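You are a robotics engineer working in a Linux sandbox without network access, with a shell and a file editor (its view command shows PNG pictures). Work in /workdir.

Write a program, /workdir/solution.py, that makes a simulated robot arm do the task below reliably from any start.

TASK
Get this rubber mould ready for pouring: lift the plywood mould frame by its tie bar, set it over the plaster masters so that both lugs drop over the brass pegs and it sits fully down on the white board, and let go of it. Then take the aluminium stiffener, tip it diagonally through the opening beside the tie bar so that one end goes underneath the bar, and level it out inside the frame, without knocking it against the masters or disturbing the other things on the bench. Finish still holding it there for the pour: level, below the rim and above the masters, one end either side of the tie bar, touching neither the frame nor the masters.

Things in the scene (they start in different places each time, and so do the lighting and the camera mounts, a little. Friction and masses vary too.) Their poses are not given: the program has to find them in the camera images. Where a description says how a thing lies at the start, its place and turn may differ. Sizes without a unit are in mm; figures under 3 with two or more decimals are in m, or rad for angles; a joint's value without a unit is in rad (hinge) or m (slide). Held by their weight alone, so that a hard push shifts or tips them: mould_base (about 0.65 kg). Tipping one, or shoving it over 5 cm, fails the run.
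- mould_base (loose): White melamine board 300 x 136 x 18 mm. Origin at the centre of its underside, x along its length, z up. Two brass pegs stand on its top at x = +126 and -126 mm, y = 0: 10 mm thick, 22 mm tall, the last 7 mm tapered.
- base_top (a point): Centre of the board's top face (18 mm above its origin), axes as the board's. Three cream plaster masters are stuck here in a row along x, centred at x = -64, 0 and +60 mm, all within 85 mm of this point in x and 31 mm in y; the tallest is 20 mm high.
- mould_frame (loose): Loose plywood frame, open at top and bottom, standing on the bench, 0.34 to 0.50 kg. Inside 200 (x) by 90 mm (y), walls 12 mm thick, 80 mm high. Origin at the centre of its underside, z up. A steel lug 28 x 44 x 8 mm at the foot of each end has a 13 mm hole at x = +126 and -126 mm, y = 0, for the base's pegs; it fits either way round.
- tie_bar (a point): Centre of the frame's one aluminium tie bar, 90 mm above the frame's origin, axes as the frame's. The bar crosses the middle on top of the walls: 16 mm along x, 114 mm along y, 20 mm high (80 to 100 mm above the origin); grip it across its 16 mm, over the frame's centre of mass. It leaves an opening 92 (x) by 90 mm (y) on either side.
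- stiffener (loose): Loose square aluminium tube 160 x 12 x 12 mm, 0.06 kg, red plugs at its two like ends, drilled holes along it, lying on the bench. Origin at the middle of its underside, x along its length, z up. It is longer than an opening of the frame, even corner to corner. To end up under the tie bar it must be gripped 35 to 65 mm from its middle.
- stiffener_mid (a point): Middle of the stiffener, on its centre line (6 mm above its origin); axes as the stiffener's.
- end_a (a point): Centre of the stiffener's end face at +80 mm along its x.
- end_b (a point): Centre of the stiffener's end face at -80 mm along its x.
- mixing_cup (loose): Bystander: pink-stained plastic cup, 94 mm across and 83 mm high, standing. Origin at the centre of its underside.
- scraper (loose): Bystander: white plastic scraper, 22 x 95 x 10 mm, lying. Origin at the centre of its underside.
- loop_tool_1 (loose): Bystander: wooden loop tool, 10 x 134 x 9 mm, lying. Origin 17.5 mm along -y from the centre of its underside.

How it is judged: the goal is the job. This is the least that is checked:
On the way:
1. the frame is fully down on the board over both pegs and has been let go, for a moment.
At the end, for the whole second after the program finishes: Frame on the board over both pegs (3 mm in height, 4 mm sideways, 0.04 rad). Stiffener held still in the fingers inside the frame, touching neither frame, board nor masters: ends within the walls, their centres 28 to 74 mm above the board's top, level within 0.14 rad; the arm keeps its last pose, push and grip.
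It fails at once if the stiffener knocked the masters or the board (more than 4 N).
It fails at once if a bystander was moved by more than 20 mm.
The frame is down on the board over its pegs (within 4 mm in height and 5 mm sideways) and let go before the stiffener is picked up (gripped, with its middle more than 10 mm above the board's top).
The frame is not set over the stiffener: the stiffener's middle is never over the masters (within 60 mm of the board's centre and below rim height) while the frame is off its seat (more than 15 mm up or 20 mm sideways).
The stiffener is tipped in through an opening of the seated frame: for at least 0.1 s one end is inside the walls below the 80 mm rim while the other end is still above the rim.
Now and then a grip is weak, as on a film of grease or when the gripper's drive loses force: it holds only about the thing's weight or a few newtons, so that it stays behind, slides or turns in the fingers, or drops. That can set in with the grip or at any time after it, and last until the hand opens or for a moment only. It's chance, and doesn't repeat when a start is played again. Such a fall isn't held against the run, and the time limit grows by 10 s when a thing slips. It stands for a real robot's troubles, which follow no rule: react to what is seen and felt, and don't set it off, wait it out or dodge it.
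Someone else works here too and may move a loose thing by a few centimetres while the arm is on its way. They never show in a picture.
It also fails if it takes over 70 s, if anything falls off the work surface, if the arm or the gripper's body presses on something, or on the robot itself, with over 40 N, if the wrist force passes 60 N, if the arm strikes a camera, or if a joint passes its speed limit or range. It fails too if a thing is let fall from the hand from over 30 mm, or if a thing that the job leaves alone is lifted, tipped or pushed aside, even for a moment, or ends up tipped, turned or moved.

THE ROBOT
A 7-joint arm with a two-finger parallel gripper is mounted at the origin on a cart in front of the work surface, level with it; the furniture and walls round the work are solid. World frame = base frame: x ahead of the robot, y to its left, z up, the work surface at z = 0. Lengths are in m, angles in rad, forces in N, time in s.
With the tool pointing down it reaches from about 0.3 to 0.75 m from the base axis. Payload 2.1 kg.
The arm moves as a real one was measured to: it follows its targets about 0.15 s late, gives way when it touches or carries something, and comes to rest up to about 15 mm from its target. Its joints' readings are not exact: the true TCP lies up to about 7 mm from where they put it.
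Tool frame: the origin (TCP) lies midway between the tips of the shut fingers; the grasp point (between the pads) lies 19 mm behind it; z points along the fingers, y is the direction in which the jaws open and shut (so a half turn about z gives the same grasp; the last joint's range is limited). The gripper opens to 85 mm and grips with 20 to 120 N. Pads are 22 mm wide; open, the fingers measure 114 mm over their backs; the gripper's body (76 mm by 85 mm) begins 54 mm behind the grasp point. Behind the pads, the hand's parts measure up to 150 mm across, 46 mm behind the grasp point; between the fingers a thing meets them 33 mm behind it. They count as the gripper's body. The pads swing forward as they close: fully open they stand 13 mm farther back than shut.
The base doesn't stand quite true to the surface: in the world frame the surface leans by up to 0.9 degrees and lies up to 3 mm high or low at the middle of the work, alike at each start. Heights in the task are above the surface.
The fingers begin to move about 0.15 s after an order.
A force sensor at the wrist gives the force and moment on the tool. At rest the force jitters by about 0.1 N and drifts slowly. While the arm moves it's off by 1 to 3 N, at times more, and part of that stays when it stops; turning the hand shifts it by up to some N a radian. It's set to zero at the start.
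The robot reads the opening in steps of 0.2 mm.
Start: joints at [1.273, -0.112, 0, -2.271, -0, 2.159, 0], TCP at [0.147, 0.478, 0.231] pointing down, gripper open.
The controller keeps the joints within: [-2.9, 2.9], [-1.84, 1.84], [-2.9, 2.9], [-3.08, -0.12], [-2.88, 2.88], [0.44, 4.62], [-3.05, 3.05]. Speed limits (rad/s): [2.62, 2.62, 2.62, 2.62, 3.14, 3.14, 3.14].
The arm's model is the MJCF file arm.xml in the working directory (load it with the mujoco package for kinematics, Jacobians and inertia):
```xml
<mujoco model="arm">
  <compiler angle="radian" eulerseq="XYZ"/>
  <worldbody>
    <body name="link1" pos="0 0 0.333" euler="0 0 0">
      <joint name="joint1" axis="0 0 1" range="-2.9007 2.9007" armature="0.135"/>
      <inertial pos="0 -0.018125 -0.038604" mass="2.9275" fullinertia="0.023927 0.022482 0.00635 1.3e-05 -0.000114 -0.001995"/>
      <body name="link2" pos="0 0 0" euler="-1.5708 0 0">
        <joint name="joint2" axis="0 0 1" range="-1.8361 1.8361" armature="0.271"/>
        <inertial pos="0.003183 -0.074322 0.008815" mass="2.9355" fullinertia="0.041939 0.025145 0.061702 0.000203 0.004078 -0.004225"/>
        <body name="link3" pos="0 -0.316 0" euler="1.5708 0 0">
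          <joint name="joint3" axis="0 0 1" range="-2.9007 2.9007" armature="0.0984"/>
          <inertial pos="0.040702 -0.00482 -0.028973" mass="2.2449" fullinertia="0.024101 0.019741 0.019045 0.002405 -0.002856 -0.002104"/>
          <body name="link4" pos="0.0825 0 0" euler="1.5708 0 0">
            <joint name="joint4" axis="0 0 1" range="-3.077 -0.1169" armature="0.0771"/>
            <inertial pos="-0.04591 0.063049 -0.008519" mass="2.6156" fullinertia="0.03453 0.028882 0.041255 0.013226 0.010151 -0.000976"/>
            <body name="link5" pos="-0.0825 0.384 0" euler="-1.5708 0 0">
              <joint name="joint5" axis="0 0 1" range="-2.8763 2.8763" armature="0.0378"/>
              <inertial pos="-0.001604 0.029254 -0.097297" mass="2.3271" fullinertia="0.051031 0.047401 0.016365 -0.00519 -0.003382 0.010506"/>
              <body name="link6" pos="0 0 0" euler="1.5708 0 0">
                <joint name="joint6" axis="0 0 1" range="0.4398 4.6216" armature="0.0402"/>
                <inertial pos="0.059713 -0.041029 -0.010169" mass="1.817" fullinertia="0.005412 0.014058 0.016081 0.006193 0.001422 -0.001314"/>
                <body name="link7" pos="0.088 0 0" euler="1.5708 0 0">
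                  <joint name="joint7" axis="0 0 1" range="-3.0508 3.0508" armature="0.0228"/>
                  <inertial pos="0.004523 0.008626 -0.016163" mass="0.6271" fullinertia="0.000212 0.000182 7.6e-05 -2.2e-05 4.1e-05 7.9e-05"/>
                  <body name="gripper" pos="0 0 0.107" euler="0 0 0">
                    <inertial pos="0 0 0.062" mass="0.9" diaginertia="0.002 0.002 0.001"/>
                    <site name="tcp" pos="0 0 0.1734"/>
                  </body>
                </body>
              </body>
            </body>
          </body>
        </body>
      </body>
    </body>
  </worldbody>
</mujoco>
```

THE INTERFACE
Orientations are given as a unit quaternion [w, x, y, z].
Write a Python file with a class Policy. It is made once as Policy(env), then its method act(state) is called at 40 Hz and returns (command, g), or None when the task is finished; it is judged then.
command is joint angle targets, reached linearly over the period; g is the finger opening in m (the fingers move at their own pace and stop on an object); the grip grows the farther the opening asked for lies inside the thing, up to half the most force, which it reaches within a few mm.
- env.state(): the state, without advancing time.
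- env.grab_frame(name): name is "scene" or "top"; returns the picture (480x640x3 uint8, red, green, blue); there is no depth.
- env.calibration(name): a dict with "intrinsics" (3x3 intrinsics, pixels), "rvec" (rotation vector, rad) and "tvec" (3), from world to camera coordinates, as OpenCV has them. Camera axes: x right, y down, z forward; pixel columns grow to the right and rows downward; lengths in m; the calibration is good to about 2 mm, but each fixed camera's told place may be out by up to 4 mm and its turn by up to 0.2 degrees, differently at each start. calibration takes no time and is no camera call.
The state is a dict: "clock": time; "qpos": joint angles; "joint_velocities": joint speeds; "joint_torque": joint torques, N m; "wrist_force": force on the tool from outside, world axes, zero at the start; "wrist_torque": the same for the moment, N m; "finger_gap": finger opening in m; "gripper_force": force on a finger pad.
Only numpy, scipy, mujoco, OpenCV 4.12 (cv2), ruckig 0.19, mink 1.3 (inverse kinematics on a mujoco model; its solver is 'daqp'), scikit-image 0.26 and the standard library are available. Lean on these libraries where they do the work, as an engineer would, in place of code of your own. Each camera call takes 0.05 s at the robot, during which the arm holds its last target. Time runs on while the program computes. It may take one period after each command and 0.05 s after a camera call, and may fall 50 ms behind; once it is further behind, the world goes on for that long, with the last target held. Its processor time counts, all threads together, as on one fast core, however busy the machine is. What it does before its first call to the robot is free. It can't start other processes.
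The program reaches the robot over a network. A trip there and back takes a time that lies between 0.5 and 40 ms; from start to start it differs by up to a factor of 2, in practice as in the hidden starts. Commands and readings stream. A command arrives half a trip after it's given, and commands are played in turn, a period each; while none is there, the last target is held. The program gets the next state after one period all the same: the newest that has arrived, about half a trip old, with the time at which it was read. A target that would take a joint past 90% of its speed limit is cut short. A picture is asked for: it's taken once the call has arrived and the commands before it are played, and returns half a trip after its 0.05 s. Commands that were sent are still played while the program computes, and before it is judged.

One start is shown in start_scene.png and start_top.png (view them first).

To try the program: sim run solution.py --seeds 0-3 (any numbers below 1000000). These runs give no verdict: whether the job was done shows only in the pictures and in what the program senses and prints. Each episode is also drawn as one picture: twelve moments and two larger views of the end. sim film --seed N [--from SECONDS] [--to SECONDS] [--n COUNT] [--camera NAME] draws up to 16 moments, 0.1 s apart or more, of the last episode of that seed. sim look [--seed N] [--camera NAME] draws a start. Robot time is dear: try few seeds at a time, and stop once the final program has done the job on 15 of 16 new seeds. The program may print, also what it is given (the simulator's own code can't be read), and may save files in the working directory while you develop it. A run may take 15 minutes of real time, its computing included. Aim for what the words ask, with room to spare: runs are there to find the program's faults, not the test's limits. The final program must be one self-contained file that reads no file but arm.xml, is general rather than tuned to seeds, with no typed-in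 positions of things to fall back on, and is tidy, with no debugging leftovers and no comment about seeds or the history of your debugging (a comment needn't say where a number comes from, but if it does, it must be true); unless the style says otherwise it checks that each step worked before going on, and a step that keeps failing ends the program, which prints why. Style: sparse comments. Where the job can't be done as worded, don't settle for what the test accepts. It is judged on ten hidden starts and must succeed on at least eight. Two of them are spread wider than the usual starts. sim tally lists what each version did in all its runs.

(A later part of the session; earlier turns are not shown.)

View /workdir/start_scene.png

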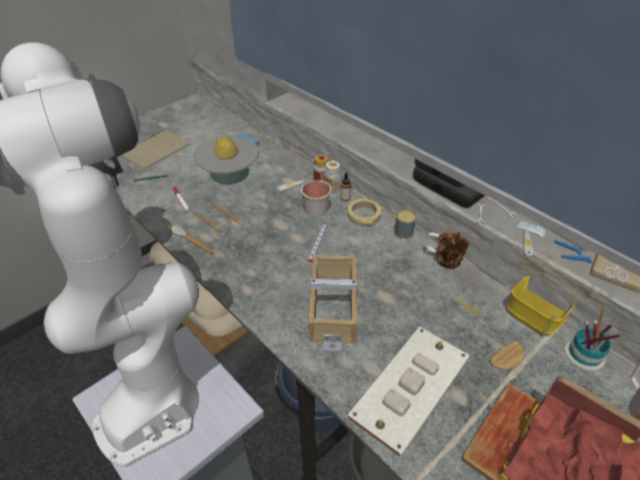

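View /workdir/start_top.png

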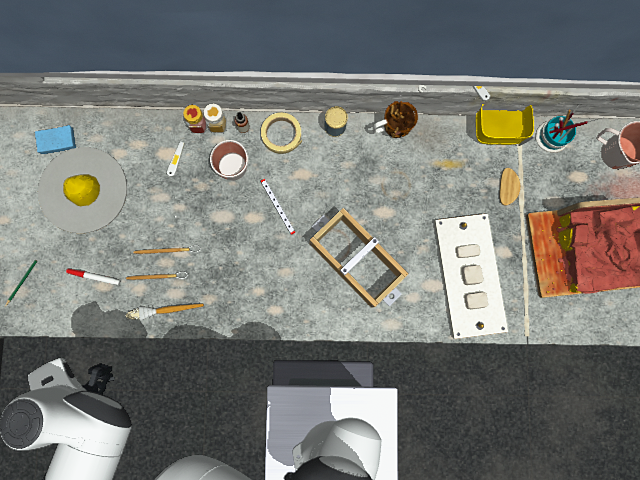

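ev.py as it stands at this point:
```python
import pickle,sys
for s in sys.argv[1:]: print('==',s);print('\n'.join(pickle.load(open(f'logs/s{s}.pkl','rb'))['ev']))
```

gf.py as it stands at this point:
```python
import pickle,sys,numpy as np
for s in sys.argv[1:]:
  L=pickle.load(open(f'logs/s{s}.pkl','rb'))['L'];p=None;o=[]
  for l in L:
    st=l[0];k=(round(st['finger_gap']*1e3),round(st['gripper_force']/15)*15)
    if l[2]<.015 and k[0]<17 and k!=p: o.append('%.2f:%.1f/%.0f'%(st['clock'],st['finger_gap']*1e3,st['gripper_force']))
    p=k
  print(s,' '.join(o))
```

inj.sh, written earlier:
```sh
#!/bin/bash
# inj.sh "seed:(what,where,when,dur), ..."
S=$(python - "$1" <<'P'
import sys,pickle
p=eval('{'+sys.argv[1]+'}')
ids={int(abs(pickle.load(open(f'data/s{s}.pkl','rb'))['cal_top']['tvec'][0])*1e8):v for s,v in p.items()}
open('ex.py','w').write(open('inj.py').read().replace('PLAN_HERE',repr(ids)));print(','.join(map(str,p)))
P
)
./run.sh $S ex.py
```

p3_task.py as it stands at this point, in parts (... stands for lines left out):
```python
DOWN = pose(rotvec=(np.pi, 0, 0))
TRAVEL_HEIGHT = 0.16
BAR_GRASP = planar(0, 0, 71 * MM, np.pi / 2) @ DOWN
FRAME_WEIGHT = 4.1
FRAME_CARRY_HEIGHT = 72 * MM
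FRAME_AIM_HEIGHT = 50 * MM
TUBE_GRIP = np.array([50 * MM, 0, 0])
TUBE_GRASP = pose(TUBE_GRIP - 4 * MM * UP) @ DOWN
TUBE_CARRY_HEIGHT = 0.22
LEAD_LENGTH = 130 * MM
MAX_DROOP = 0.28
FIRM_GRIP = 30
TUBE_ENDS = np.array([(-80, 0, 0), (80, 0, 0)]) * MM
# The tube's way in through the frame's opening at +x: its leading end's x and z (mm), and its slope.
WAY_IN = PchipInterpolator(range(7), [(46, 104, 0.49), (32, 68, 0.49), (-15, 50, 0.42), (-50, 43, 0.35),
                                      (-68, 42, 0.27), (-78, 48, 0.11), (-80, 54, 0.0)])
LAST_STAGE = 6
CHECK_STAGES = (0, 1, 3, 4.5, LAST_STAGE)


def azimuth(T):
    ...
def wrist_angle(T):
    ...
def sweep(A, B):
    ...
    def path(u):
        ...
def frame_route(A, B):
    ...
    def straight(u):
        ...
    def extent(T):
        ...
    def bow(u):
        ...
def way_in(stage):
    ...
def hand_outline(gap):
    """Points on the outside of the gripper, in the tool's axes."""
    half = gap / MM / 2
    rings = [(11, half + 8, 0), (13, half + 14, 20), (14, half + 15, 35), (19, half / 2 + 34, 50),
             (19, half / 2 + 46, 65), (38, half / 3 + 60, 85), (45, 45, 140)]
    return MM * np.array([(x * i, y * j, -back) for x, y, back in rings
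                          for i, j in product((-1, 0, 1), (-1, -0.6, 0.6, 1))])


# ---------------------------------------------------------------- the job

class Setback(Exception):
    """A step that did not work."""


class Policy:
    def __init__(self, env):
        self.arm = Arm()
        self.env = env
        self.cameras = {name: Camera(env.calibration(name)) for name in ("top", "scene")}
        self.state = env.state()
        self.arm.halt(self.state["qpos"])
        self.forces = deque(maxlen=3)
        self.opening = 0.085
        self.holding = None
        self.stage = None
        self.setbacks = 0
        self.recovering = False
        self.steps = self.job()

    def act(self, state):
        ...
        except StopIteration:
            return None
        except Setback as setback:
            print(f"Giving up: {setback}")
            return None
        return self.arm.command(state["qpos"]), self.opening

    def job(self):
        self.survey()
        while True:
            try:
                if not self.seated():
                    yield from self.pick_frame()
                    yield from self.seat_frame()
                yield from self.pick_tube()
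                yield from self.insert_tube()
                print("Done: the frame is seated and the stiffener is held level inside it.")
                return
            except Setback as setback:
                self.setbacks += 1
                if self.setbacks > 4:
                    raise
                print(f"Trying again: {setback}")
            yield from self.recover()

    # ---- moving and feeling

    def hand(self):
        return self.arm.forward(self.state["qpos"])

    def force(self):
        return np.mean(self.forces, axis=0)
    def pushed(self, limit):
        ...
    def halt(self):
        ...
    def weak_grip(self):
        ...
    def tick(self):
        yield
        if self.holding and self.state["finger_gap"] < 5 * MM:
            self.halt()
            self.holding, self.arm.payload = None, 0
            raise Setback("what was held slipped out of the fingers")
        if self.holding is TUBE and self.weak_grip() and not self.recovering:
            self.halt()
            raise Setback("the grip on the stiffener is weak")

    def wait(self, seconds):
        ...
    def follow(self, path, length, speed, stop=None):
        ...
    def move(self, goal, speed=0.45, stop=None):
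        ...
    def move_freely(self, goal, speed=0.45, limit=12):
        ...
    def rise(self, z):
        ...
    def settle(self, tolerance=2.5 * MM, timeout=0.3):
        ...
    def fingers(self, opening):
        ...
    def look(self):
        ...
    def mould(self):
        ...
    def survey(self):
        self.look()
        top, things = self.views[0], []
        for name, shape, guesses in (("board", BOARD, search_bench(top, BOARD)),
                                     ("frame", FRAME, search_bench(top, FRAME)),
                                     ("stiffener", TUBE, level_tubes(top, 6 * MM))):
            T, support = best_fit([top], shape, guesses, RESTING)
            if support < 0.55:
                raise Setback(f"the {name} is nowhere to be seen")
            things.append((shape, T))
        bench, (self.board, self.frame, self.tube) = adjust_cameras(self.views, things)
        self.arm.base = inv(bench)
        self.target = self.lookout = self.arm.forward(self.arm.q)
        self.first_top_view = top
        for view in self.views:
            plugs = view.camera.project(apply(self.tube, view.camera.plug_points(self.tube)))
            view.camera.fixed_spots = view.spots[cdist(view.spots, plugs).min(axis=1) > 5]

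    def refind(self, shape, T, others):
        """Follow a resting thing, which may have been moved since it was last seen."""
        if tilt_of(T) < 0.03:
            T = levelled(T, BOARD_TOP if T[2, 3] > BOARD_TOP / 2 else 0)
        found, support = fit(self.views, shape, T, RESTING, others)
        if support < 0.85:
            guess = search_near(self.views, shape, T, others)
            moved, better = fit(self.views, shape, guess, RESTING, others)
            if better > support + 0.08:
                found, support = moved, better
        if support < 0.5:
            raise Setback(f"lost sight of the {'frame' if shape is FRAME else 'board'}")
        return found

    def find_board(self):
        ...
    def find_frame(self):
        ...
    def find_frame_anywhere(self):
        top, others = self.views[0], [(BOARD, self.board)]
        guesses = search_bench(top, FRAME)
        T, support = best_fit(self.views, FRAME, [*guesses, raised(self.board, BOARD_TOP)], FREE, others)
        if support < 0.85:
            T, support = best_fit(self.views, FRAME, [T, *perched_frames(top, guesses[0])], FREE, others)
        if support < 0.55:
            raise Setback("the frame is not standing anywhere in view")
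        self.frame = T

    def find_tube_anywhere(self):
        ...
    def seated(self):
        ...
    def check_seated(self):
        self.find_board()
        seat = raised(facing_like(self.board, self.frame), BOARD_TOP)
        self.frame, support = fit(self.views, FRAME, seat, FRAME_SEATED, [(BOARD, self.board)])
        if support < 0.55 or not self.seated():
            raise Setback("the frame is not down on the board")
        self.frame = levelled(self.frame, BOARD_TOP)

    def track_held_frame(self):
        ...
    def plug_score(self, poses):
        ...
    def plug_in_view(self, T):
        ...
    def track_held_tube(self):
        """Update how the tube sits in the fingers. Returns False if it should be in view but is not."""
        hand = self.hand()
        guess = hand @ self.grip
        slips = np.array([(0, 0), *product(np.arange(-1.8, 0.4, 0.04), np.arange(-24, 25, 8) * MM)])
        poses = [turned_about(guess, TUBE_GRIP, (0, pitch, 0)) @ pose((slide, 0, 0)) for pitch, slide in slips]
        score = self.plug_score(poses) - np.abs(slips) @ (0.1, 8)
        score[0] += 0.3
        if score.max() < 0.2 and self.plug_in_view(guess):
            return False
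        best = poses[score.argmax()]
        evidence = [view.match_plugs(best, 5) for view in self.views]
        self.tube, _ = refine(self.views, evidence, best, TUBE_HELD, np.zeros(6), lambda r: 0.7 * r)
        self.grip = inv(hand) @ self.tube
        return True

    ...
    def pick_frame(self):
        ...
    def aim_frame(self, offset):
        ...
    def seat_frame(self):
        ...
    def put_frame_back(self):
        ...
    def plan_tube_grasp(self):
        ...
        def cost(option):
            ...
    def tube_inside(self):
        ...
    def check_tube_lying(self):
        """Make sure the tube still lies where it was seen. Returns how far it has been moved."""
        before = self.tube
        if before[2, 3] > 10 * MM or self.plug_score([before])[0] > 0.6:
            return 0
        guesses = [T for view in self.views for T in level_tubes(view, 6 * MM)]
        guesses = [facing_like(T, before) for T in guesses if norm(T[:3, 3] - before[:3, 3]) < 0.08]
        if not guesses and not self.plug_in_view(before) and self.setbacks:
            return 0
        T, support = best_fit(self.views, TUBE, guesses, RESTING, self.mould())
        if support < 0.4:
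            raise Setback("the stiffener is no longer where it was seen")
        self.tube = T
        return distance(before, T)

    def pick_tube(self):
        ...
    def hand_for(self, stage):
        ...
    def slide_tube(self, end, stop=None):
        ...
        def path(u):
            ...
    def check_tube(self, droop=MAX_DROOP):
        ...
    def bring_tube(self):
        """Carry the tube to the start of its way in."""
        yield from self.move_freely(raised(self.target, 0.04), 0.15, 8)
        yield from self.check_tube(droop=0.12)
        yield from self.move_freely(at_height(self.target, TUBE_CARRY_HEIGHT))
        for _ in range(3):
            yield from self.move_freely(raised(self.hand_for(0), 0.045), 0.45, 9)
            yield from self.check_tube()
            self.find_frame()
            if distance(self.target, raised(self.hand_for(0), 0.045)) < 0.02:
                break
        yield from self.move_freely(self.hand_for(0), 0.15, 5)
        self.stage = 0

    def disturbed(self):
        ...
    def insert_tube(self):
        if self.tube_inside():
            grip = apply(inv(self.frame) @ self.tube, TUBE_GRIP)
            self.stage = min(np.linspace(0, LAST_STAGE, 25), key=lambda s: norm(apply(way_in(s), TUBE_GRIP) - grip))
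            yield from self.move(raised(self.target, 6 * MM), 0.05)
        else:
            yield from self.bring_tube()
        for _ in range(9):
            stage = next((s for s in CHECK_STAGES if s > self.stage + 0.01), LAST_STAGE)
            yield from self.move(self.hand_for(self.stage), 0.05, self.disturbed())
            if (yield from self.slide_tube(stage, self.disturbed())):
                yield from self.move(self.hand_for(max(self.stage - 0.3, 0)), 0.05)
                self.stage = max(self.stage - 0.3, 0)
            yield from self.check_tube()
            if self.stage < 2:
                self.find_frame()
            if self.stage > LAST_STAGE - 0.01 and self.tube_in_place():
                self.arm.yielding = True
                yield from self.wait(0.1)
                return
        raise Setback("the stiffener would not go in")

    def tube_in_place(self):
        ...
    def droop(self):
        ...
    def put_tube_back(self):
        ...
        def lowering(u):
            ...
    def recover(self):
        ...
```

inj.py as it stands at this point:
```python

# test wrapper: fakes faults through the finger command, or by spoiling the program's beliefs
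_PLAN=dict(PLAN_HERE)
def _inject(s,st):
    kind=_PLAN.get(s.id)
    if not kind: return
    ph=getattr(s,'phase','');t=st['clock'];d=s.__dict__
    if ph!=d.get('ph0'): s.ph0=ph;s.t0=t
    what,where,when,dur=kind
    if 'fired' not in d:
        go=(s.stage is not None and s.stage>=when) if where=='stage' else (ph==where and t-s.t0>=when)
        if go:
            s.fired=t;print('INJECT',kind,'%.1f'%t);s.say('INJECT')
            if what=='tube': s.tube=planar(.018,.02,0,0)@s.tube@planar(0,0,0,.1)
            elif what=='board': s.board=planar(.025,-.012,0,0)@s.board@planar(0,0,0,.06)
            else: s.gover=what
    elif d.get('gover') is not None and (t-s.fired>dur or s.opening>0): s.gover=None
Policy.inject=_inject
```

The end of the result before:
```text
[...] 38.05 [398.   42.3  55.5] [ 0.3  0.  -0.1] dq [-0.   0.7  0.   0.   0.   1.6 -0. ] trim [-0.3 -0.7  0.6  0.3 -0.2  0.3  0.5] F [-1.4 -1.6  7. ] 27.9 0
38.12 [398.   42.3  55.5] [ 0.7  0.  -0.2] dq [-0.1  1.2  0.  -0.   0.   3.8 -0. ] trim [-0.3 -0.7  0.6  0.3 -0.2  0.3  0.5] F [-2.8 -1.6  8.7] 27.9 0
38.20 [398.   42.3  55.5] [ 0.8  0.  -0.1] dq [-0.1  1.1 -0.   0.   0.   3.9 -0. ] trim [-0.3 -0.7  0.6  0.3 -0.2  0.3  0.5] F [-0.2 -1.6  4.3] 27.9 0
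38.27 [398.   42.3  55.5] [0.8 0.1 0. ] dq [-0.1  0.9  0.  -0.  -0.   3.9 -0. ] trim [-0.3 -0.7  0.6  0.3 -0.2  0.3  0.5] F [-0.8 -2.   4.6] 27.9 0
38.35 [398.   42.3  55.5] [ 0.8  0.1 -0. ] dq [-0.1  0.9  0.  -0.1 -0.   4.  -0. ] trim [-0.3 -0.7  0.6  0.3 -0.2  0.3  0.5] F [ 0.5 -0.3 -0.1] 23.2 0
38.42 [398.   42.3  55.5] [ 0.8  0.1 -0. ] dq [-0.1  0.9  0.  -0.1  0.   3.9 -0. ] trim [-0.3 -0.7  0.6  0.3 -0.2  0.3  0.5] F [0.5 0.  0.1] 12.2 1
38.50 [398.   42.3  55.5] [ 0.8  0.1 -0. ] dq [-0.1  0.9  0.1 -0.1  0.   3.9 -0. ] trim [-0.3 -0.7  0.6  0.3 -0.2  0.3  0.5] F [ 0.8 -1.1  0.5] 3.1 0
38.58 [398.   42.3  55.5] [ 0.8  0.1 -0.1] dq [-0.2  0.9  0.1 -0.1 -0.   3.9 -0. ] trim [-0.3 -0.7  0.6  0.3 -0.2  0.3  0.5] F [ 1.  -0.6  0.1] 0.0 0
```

```bash
cd /workdir; cat > ed.py <<'E'
class Ed:
    def __init__(s,f): s.f=f;s.s=open(f).read()
    def rep(s,a,b):
        assert s.s.count(a)==1,(s.s.count(a),a)
        s.s=s.s.replace(a,b);s.save()
    def repdef(s,name,new):
        t=s.s;a=t.index('    def %s('%name);b=min(x for x in (t.find('\n    def ',a+5),t.find('\n    # ----',a+5),len(t)) if x>0)
        s.s=t[:a]+new.strip('\n')+'\n'+t[b:];s.save()
    def save(s): open(s.f,'w').write(s.s)
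E
python - <<'E'
from ed import Ed
e=Ed('p3_task.py')
e.rep('''class Policy:''','''class WeakGrip(Setback):
    """The force on the pads has fallen while the tube is held."""


class Policy:''')
e.repdef('job','''
    def job(self):
        self.survey()
        while True:
            try:
                if not self.holding:
                    if not self.seated():
                        yield from self.pick_frame()
                        yield from self.seat_frame()
                    yield from self.pick_tube()
                yield from self.insert_tube()
                print("Done: the frame is seated and the stiffener is held level inside it.")
                return
            except Setback as setback:
                self.setbacks += 1
                if self.setbacks > MAX_SETBACKS:
                    raise
                print(f"Setback: {setback}")
                yield from self.recover(setback)
''')
e.rep("FIRM_GRIP = 30\n","FIRM_GRIP = 30\nMAX_SETBACKS = 5\n")
e.rep('raise Setback("the grip on the stiffener is weak")','raise WeakGrip("the grip on the stiffener has weakened")')
e.repdef('recover','''
    def recover(self, setback):
        """Unless the hold proves sound: set the thing down, draw back and find everything anew."""
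        self.recovering, self.arm.yielding = True, False
        try:
            if isinstance(setback, WeakGrip):
                yield from self.wait(DELAY_STEPS * DT)
                yield from self.check_tube()
                if not self.weak_grip():
                    self.recovering = False
                    return
        except Setback as further:
            print(f"Setback: {further}")
        try:
            if self.holding:
                yield from self.put_frame_back() if self.holding is FRAME else self.put_tube_back()
        except Setback as further:
            print(f"Setback: {further}")
        self.stage, self.recovering = None, False
        yield from self.fingers(self.opening or (0.02 if self.target[2, 3] > 0.03 else 0.03))
        yield from self.rise(TRAVEL_HEIGHT + 0.03)
        yield from self.move(self.lookout, 0.55)
        self.look()
        self.find_frame_anywhere()
        self.find_board()
        self.find_tube_anywhere()
''')
e.rep('''        yield from self.fingers(self.opening or (0.02 if self.target[2, 3] > 0.03 else 0.03))
''','''        yield from self.fingers(max(self.opening, self.state["finger_gap"] + 0.015))
''')
e.repdef('pick_tube','''
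    def lower_to_bench(self):
        hover = self.tube @ raised(self.grasp, 0.04)
        yield from self.move_freely(at_height(hover, TRAVEL_HEIGHT))
        yield from self.move_freely(hover, 0.2, 8)
        yield from self.settle()
        self.look()
        self.check_seated()
        if self.check_tube_lying() > 3 * MM:
            yield from self.move_freely(self.tube @ raised(self.grasp, 0.03), 0.2, 8)
        yield from self.move_freely(self.tube @ raised(self.grasp, 18 * MM), 0.1, 8)
        if not (yield from self.move(self.tube @ raised(self.grasp, -20 * MM), 0.03, self.pushed(4))):
            raise Setback("the fingers did not find the bench")
        yield from self.move(raised(self.target, 4 * MM))
        self.tube_place = self.tube

    def lower_to_mould(self):
        """Feel the way down to a tube that has come to lie on or in the mould."""
        goal = self.tube @ self.grasp
        if self.tube_inside():
            aside = (inv(self.frame) @ goal)[1, 3]
            goal = pose(self.frame[:3, 1] * -np.clip(aside, -3 * MM, 3 * MM)) @ goal
        goal = pose(-self.hand_error) @ goal
        hover = goal @ pose((0, 0, -max(0.04, 0.135 - goal[2, 3])))
        yield from self.move_freely(at_height(hover, max(TRAVEL_HEIGHT + 0.03, hover[2, 3])))
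        yield from self.move_freely(hover, 0.2, 8)
        yield from self.move(goal, 0.04, self.pushed(5))
        if norm(self.target[:3, 3] - goal[:3, 3]) > 8 * MM:
            raise Setback("the stiffener lies where the fingers can't get at it")

    def pick_tube(self):
        on_bench = self.tube[2, 3] < 10 * MM
        deep = self.tube_inside() and self.tube[2, 3] < BOARD_TOP + 40 * MM
        self.opening = 0.042 if on_bench else 0.02 if deep else 0.03
        self.plan_tube_grasp()
        yield from self.lower_to_bench() if on_bench else self.lower_to_mould()
        yield from self.settle()
        gap = yield from self.fingers(0)
        if not 7 * MM < gap < 15 * MM:
            raise Setback("the fingers did not close on the stiffener")
        # The jaws centre and square the tube; along it and in depth it stays where it lay.
        offset = inv(self.tube @ self.grasp) @ self.hand()
        self.grip = pose((-offset[0, 3], 0, -offset[2, 3])) @ inv(self.grasp)
        self.holding = TUBE
        self.halt()
        if self.tube_inside():
            grip = apply(inv(self.frame) @ self.tube, TUBE_GRIP)
            self.stage = min(np.linspace(0, LAST_STAGE, 25), key=lambda s: norm(apply(way_in(s), TUBE_GRIP) - grip))
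            yield from self.move(raised(self.target, 6 * MM), 0.05)
''')
e.rep('''        if self.tube_inside():
            grip = apply(inv(self.frame) @ self.tube, TUBE_GRIP)
            self.stage = min(np.linspace(0, LAST_STAGE, 25), key=lambda s: norm(apply(way_in(s), TUBE_GRIP) - grip))
            yield from self.move(raised(self.target, 6 * MM), 0.05)
        else:
            yield from self.bring_tube()''','''        if self.stage is None:
            yield from self.bring_tube()''')
e.rep('''        yield from self.move_freely(raised(self.target, 0.04), 0.15, 8)
        yield from self.check_tube(droop=0.12)
        yield from self.move_freely(at_height(self.target, TUBE_CARRY_HEIGHT))
''','''        if self.target[2, 3] < 0.03:
            yield from self.move_freely(at_height(self.target, 0.043), 0.15, 8)
            yield from self.check_tube(droop=0.15)
        yield from self.rise(TUBE_CARRY_HEIGHT)
''')
e.rep('''        self.grip = inv(hand) @ self.tube
        return True''','''        self.grip = inv(hand) @ self.tube
        self.hand_error = hand[:3, 1] * apply(self.grip, TUBE_GRIP)[1]
        return True''')
e.rep("        self.stage = None\n        self.setbacks","        self.stage = None\n        self.hand_error = np.zeros(3)\n        self.setbacks")
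e.rep("        if before[2, 3] > 10 * MM or self.plug_score","        if self.plug_score")
e.rep("        self.first_top_view = top\n","        self.first_top_view, self.tube_place = top, self.tube\n")
e.rep('''    rings = [(11, half + 8, 0), (13, half + 14, 20), (14, half + 15, 35), (19, half / 2 + 34, 50),
             (19, half / 2 + 46, 65), (38, half / 3 + 60, 85), (45, 45, 140)]''','''    rings = [(11, half + 8, 0), (13, half + 14, 20), (14, half + 18, 35), (19, half + 32, 48),
             (19, half / 2 + 48, 65), (38, half / 3 + 60, 85), (45, 45, 140)]''')
E
./inj.sh "6:(.02,'bring_tube',2.7,.4), 7:(.02,'stage',2.5,.4), 8:(.02,'seat_frame',0.75,.4), 5:(.02,'stage',5.9,.4)" | grep -v drawn;  python ev.py 6 7 8 5 | grep -e == -e INJ -e any -e stopped -e recover
```

```text
seed 6: ran (46.23 s, 0.23 s of it while the program computed)
  peaks (forces smoothed over 0.04 s; joint_speed as a share of its limit): {'wrist_N': 16.63, 'joint_speed': 0.52}
  printed:
    ID 5279392
    INJECT (0.02, 'bring_tube', 2.7, 0.4) 21.6
    Setback: the grip on the stiffener has weakened
    Setback: the stiffener is not where the hand should have it
    Setback: what was held slipped out of the fingers
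    Done: the frame is seated and the stiffener is held level inside it.
    END t 44.9 ends [-78.5  -0.9  54.4  81.5  -1.   54.4] gap 0.009984 frame/board [ 0.7 -1.  18.7][ 2 -1 -3] near
seed 7: ran (43.84 s, 0.62 s of it while the program computed)
  peaks (forces smoothed over 0.04 s; joint_speed as a share of its limit): {'wrist_N': 11.89, 'joint_speed': 0.64}
  printed:
    ID 5865585
    INJECT (0.02, 'stage', 2.5, 0.4) 26.6
    Setback: the grip on the stiffener has weakened
    Setback: the stiffener has slipped in the fingers
    Setback: what was held slipped out of the fingers
    Setback: the grip on the stiffener has weakened
    Done: the frame is seated and the stiffener is held level inside it.
    END t 42.5 ends [-79.1   1.7  52.4  80.9   2.2  51.9] gap 0.01014 frame/board [-0.3  0.1 18.2][-3  0 -7] near
seed 8: ran (45.48 s, 0.71 s of it while the program computed)
  peaks (forces smoothed over 0.04 s; joint_speed as a share of its limit): {'wrist_N': 14.77, 'joint_speed': 0.54}; upsets: ['mould_frame was moved 16 mm at 2.0 s']
  printed:
    ID 7915597
    INJECT (0.02, 'seat_frame', 0.75, 0.4) 7.8
    Setback: what was held slipped out of the fingers
    Done: the frame is seated and the stiffener is held level inside it.
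    END t 44.1 ends [-78.    0.9  53.4  82.    1.   53.7] gap 0.009984 frame/board [-0.2 -1.1 18.8][ 0 -2 -4] near
seed 5: ran (44.25 s, 1.35 s of it while the program computed)
  peaks (forces smoothed over 0.04 s; joint_speed as a share of its limit): {'wrist_N': 14.31, 'joint_speed': 0.48}
  printed:
    ID 8074187
    INJECT (0.02, 'stage', 5.9, 0.4) 29.2
    Setback: the grip on the stiffener has weakened
    Setback: what was held slipped out of the fingers
    Done: the frame is seated and the stiffener is held level inside it.
    END t 42.9 ends [-80.7  -1.3  53.7  79.3  -0.9  51.8] gap 0.009516 frame/board [ 0.1  2.5 18.1][-2  0  1] far
4 run
== 6
11.3   stopped at [ 424.8 -360.5   88.3] [-2.   0.7  6.4]
17.6   stopped at [427.4 160.3   1. ] [-5.6 -1.8 13.7]
21.5 INJECT
21.8 recover
24.9   anyframe [ 427.1 -358.9   19.4][  6  -3 -53] 0.00683094346944038
24.9   anytube [ 473.9 -129.     6.1][    0     0 -2215] in frame [ 34.5 231.9 -14.9][   -7    -5 -2162]
30.6   stopped at [ 443.5 -169.     0.7] [-4.6  1.7 12.1]
== 7
11.1   stopped at [469.1  72.4  89.5] [-2.6 -1.8  5.9]
17.9   stopped at [477.4 205.3   3.8] [-1.7 -1.1  6.1]
26.6 INJECT
26.8 recover
30.6   anyframe [466.4  74.8  17.7][  -8  -33 3025] 0.022311619252203166
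30.6   anytube [441.   76.7  67.4][ 17 441 -65] in frame [25.3  0.  49.8][  684    47 -3021]
37.8 recover
== 8
7.8 INJECT
8.6 recover
12.4   anyframe [ 449.8 -251.    22.1][-355  -21  192] 0.354842124547368
12.4   anytube [478.7 270.6   6. ][    0     0 -2005] in frame [127.7 480.  162.4][  213   381 -2171]
23.2   stopped at [ 426.3 -320.6   91.2] [-1.2  2.   5.6]
29.6   stopped at [456.4 224.6   1.4] [-3.6 -1.8  8.7]
== 5
11.1   stopped at [454.9  38.1  89.2] [-2.2 -0.7  6. ]
16.7   stopped at [522.6 224.9   4.8] [-3.9 -1.5  8. ]
29.2 INJECT
29.4 recover
33.5   anyframe [453.7  39.4  17.2][ -11  -13 3053] 0.011072280318255008
33.5   anytube [445.3  35.6  44.1][-183   14 2983] in frame [ 7.9  4.3 26.9][ 13 116 -64]
39.5   stopped at [496.6  32.3  50.4] [0.1 2.8 4.1]
```

View /workdir/pics/film_35_5.png

```bash
cd /workdir; ls pics | tail -8; python ev.py 7 5 8 | grep -A22 anytube | cut -c1-160; python gf.py 7 5
```

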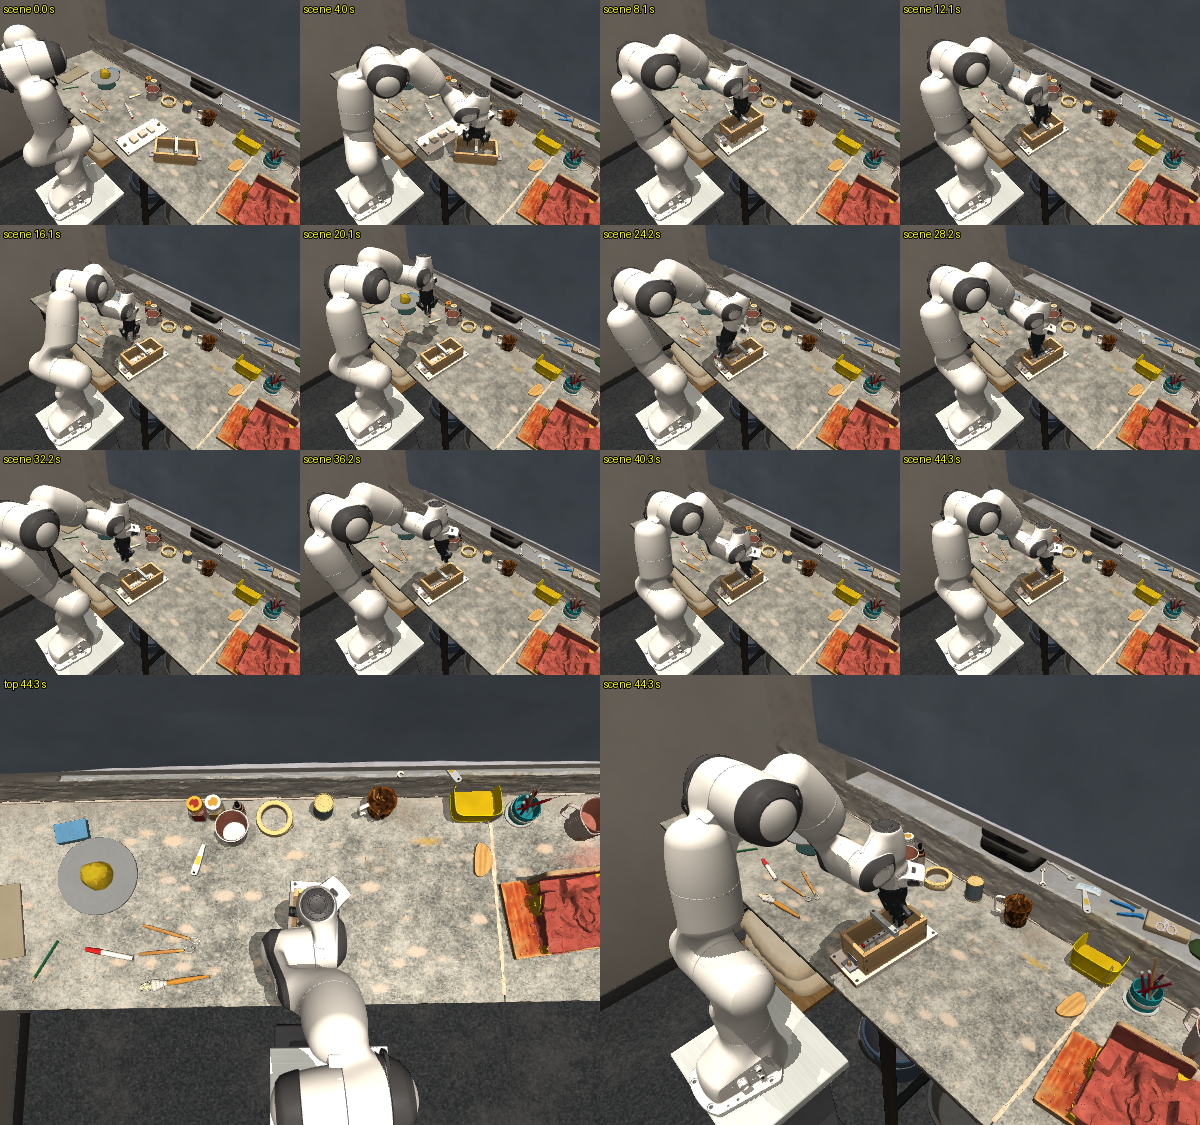

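```text
film_31_0.png
film_31_1.png
film_31_4.png
film_31_5.png
film_35_5.png
film_35_6.png
film_35_7.png
film_35_8.png
30.6   anytube [441.   76.7  67.4][ 17 441 -65] in frame [25.3  0.  49.8][  684    47 -3021]
30.6 pick_tube
35.1 fingers
36.0 insert_tube
37.8 recover
38.1   heldtube [ 6.3 -1.1 -2.2][  0 -82   3] score 1.8 tilt 0.08 off 42 stage 4.399074074074075 [ 5.1 -2.6 -1.8][  -4 -101    1]
38.1 insert_tube
39.9   heldtube [-3.4 -3.8 -0.2][0 6 5] score 2.8 tilt 0.08 off 46 stage 4.5 [-3.9 -4.4  0.2][0 9 4]
42.1   heldtube [-1.   1.  -0.5][0 5 2] score 2.9 tilt 0.07 off 47 stage 6.0 [ 1.2  2.1 -1.6][ 3 -1  1]
42.1   frame [0.6 1.2 0.2][19 -5 -2] 0.85
== 5
0.0 pick_frame
3.2   frame [-0.   0.6  0.1][ 5  2 -1] 0.98
4.3   frame [-0.  -0.   0.1][0 0 1] 0.98
4.3 fingers
6.2   heldframe [-4.9  1.8 -0.6][10  5 10] 0.97 grip [ 2.3 -4.2 70.9] z 71.7 Fz -3.7
6.2   board [-0.  -0.   0.1][0 1 0] 1.00 frame/board [-52.1 219.1  72.2][ -11    4 -782]
6.2 seat_frame
7.7 aim_frame
8.2   heldframe [ 3.   1.6 -1.2][ 5 -5  6] 0.94 grip [ 3.9 -1.3 72.1] z 70.1 Fz -3.6
8.2   board [ 0.2 -0.1  0.3][0 1 0] 0.95 frame/board [-2.4 -1.4 70.3][-4  5  6]
9.5   heldframe [-0.2  0.4 -0.9][ 2  2 -1] 0.89 grip [ 4.4 -1.5 73. ] z 48.4 Fz -3.8
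9.5   board [0.4 0.1 0.5][-1  0  1] 0.99 frame/board [-1.9 -1.1 48.2][-2 -1 -2]
--
33.5   anytube [445.3  35.6  44.1][-183   14 2983] in frame [ 7.9  4.3 26.9][ 13 116 -64]
33.5 pick_tube
39.5   stopped at [496.6  32.3  50.4] [0.1 2.8 4.1]
39.6 fingers
40.4 insert_tube
41.4   heldtube [-0.1 -1.2  3. ][ 0 96  1] score 1.8 tilt 0.10 off 53 stage 6.0 [ 1.1 -1.2  4.1][ 2 93  3]
41.4   frame [-0.6 -1.5  0.6][-7  7  3] 0.76
42.5   heldtube [ 0.4 -0.6 -0.5][0 6 2] score 1.9 tilt 0.10 off 52 stage 6.0 [-0.6 -1.1 -1.3][-2 12  3]
42.5   frame [ 0.1 -0.  -0. ][0 0 0] 0.76
== 8
0.0 pick_frame
2.8   frame [-15.1  -5.5   0.1][-4 -1  1] 0.95
3.7   frame [-0.1 -0.  -0.2][ 0  0 -1] 0.94
5.0   frame [-0.1 -0.   0.2][0 1 0] 0.94
5.0 fingers
6.9   heldframe [-2.5 -1.   0.5][-3 10 16] 0.90 grip [-2.  -1.9 71.1] z 74.7 Fz -3.5
6.9   board [ 0. -0. -0.][ 0 -1  0] 0.98 frame/board [145.7 258.6  75.1][  3 -15 531]
6.9 seat_frame
7.8 INJECT
8.6 recover
8.6 fingers
12.4   anyframe [ 449.8 -251.    22.1][-355  -21  192] 0.354842124547368
12.4   board [-0.2 -1.2  0.3][  0   0 -10] 0.97 frame/board [28.4 65.  22.2][-355   -2   87]
12.4   anytube [478.7 270.6   6. ][    0     0 -2005] in frame [127.7 480.  162.4][  213   381 -2171]
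12.4 pick_frame
15.6   frame [ 0.1 -0.1  0.1][0 0 1] 0.96
16.9   frame [-0.  -0.   0.1][0 0 0] 0.94
16.9 fingers
19.1   heldframe [-3.4 -0.4 -1.4][-3 13 18] 0.86 grip [-0.3 -2.6 73. ] z 72.2 Fz -3.4
19.1   board [-0.2 -0.1  0. ][0 0 2] 0.86 frame/board [31.6 65.9 72.3][  3 -12 100]
19.1 seat_frame
20.1 aim_frame
20.6   heldframe [-0.3 -1.7  2.3][-1  3 -3] 0.88 grip [-2.  -2.8 70.7] z 75.0 Fz -3.6
20.6   board [-0.3 -0.4  0.3][ 0  0 -1] 0.93 frame/board [ 0.4  2.1 74.8][-1 -6 -3]
21.7   heldframe [ 0.6  1.4 -0.7][ 0 -4  1] 0.91 grip [-0.7 -2.2 71.4] z 49.8 Fz -3.6
21.7   board [-0.1  0.   0. ][ 0  0 -1] 0.91 frame/board [-0.1 -1.8 49.6][-3  3  2]
23.2   stopped at [ 426.3 -320.6   91.2] [-1.2  2.   5.6]
23.3   heldframe [-0.1 -0.9  0.1][-6  3  0] 0.89 grip [-1.5 -2.3 71.3] z 19.7 Fz 9.5
23.3 fingers
24.8 pick_tube
28.0   board [ 0.4  0.  -0.3][0 0 0] 0.95 frame/board [-0.4 -0.  18.3][0 0 0]
28.0   seated? [-0.4 -1.2 18.1][ 0  0 -3] 0.95
29.6   stopped at [456.4 224.6   1.4] [-3.6 -1.8  8.7]
30.2 fingers
30.8 insert_tube
30.8 bring_tube
7 4.88:15.3/58 18.93:15.0/0 18.95:11.4/19 18.98:10.0/62 35.42:14.2/0 35.45:10.8/37 35.48:10.3/63 37.73:10.8/49 37.75:11.4/20 37.77:11.9/8 37.80:10.1/65
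5 4.94:15.3/58 17.65:15.0/0 17.68:11.4/20 17.70:10.0/62 30.12:15.3/0 30.15:11.7/0 30.18:8.0/0 39.83:15.3/0 39.85:11.9/15 39.88:9.5/60
```

```bash
cd /workdir; python - <<'E'
from ed import Ed
e=Ed('p3_task.py')
e.rep('''        if tilt_of(T) < 0.03:
            T = levelled(T, BOARD_TOP if T[2, 3] > BOARD_TOP / 2 else 0)
''','''        for floor in (0, BOARD_TOP):
            if tilt_of(T) < 0.035 and abs(T[2, 3] - floor) < 5 * MM:
                T = levelled(T, floor)
''')
e.rep("best_fit(self.views, FRAME, [*guesses, raised(self.board, BOARD_TOP)], FREE, others)","best_fit(self.views, FRAME, guesses, FREE, others)")
e.rep("if support < 0.55 or not self.seated():","if support < 0.65 or not self.seated():")
e.rep('''        self.find_frame_anywhere()
        self.find_board()
''','''        try:
            self.check_seated()
        except Setback:
            self.find_frame_anywhere()
            self.find_board()
''')
e=Ed('inj.py')
e.rep("Policy.inject","    if d.get('gover') is not None and dur==98 and st['finger_gap']>.008: st['gripper_force']=60.\nPolicy.inject")
E
./inj.sh "2:(.01205,'stage',3.6,98), 3:(.01205,'bring_tube',0.,98), 9:('tube','pick_tube',1.,0), 10:('board','seat_frame',1.,0)" | grep -v drawn;  python ev.py 2 3 9 10 | grep -A14 -e INJ | cut -c1-160
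```

```text
seed 2: ran (42.73 s, 0.34 s of it while the program computed)
  peaks (forces smoothed over 0.04 s; joint_speed as a share of its limit): {'wrist_N': 14.11, 'joint_speed': 0.4}; upsets: ['mould_frame was moved 19 mm at 1.9 s']
  printed:
    ID 8960220
    INJECT (0.01205, 'stage', 3.6, 98) 28.6
    Setback: the stiffener is not where the hand should have it
    Giving up: the stiffener is nowhere to be seen
    END t 41.2 ends [-49.2   0.4  43.1 101.2   0.4  97.7] gap 0.026987999999999998 frame/board [-1.6  1.3 18.2][ 0 -1 -1] near
seed 3: ran (44.33 s, 0.48 s of it while the program computed)
  peaks (forces smoothed over 0.04 s; joint_speed as a share of its limit): {'wrist_N': 14.59, 'joint_speed': 0.54}; upsets: ['mould_frame was moved 25 mm at 2.2 s']
  printed:
    ID 8199919
    INJECT (0.01205, 'bring_tube', 0.0, 98) 19.4
    Setback: the stiffener has slipped in the fingers
    Done: the frame is seated and the stiffener is held level inside it.
    END t 43.0 ends [-79.9   1.6  55.8  80.1   0.5  53. ] gap 0.009828 frame/board [ 1.3 -0.5 18.1][1 1 7] far
seed 9: ran (40.5 s, 0.87 s of it while the program computed)
  peaks (forces smoothed over 0.04 s; joint_speed as a share of its limit): {'wrist_N': 11.09, 'joint_speed': 0.44}; upsets: ['mould_frame was moved 22 mm at 2.7 s']
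  printed:
    ID 8362755
    INJECT ('tube', 'pick_tube', 1.0, 0) 15.6
    Setback: the stiffener is no longer where it was seen
    Done: the frame is seated and the stiffener is held level inside it.
    END t 39.2 ends [-78.2   1.6  51.9  81.8   1.7  53.5] gap 0.009828 frame/board [ 1.3 -1.7 18.3][ 0 -1 -4] near
seed 10: ran (40.8 s, 0.59 s of it while the program computed)
  peaks (forces smoothed over 0.04 s; joint_speed as a share of its limit): {'wrist_N': 12.4, 'joint_speed': 0.61}
  printed:
    ID 6765391
    Setback: what was held slipped out of the fingers
    INJECT ('board', 'seat_frame', 1.0, 0) 15.5
    Done: the frame is seated and the stiffener is held level inside it.
    END t 39.5 ends [-78.6   1.6  53.   81.4   1.6  54.5] gap 0.009984 frame/board [-1.   0.6 18.5][-2  1 -2] near
4 run
28.6 INJECT
28.8   stopped at [ 497.2 -210.2   94.6] [-0.2 -0.1 -0.3]
29.4   heldtube [14.   1.  -0.4][ -1 -45  -3] score -0.2 tilt 0.00 off 48 stage 3.6000000000000005 [12.3  0.6  0.1][  1 -43   0]
29.4 recover
29.4 put_tube_back
29.4   heldtube [14.   1.  -0.4][ -1 -45  -3] score -0.2 tilt 0.00 off 48 stage 3.6000000000000005 [12.3  0.6  0.1][  1 -43   0]
35.3   heldtube [ 215.5  448.9 -175.9][-129 -330 -717] score -0.7 tilt 0.00 off 48 stage 0.0 [-113.7    0.6  -20.4][  1 140   0]
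38.1 fingers
41.2   board [-0.  0.  0.][0 0 0] 0.99 frame/board [-1.6  0.9 18.5][-2  1 -2]
41.2   seated? [-1.6  1.3 18.2][ 0 -1 -1] 0.93
== 3
0.0 pick_frame
3.2   frame [  8.9 -23.7  -0.1][-5  0 -1] 0.88
4.5   frame [ 0.  -0.   0.1][-1  0  0] 0.85
5.7   frame [ 0.  0. -0.][ 0  0 -1] 0.85
--
19.3 INJECT
20.1   heldtube [  0.7   0.5 -12.2][   0 -241    0] score 1.0 tilt 0.24 off 53 stage None 
20.1 recover
20.1 put_tube_back
20.1   heldtube [-0.4  0.2 -0. ][0 0 0] score 1.0 tilt 0.24 off 54 stage None 
21.5 fingers
24.9   board [ 0.1 -0.  -0. ][0 0 0] 1.00 frame/board [ 1.  -0.8 18.4][ 0  0 -5]
24.9   seated? [ 1.1 -0.9 18.4][ 0  0 -4] 0.88
24.9   anytube [507.  234.8   5.9][    0     0 -2710] in frame [-27.6 164.8 -12.1][    0     0 -2734]
24.9 pick_tube
28.2   board [-0.1  0.   0. ][0 0 0] 0.99 frame/board [ 1.2 -0.9 18.4][ 0  0 -5]
28.2   seated? [ 1.1 -1.2 18.4][ 0  0 -6] 0.88
29.6   stopped at [552.6 255.8   4.5] [-2.6 -1.3  7.6]
30.3 fingers
30.8 insert_tube
--
15.5 INJECT
17.9   board [ 0.2  0.  -0.1][0 0 0] 0.80 frame/board [-0.2 -0.  18.1][0 0 0]
17.9   seated? [ 1.1 -1.9 18.1][ 0  1 -4] 0.79
17.9 recover
17.9 fingers
21.2   board [ 0. -0.  0.][0 0 0] 0.99 frame/board [ 1.1 -1.9 18.1][ 0  1 -4]
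21.2   seated? [ 1.1 -1.9 18.1][ 0  1 -4] 0.78
21.2   anytube [482.5 343.4   6.2][    0     0 -2303] in frame [ -74.5 -385.   -11.8][  0   0 732]
21.2 pick_tube
24.0   board [ 0.  0. -0.][0 0 0] 0.99 frame/board [ 1.1 -1.9 18.1][ 0  1 -4]
24.0   seated? [ 1.1 -1.9 18.1][ 0  1 -4] 0.78
25.5   stopped at [448.6 306.4   3.1] [-2.6 -1.9  6. ]
26.2 fingers
26.7 insert_tube
26.7 bring_tube
--
15.5 INJECT
16.0 aim_frame
16.0   heldframe [ 6.6 -4.8 -1. ][-19 -12   5] 0.91 grip [-5.9  1.5 72.3] z 71.0 Fz -4.4
16.0   board [26.4 -9.6  0.5][  0   1 -59] 0.96 frame/board [ 5.4 -5.3 71. ][-21 -16   0]
17.4   heldframe [-0.1  0.5  1.7][-1 -2 -1] 0.93 grip [-5.3  1.4 70.6] z 50.5 Fz -5.0
17.4   board [ 0.1 -0.4  0.1][0 0 0] 0.97 frame/board [-0.8  1.8 50.3][-1 -2 -3]
19.0   stopped at [ 553.7 -227.    90.9] [-1.5 -0.9  4.6]
19.1   heldframe [ 0.6 -0.4  0.1][-6 -2  1] 0.89 grip [-5.7  2.  70.5] z 20.0 Fz 8.1
19.1 fingers
20.6 pick_tube
23.7   board [-0.5  0.  -0.3][ 0 -1  0] 0.99 frame/board [ 0.5 -0.  18.3][0 1 0]
23.7   seated? [-1.   0.7 18.2][ 0  0 -2] 0.92
25.2   stopped at [462.  317.8   1.4] [-2.8 -2.1  7.6]
25.9 fingers
26.4 insert_tube
```

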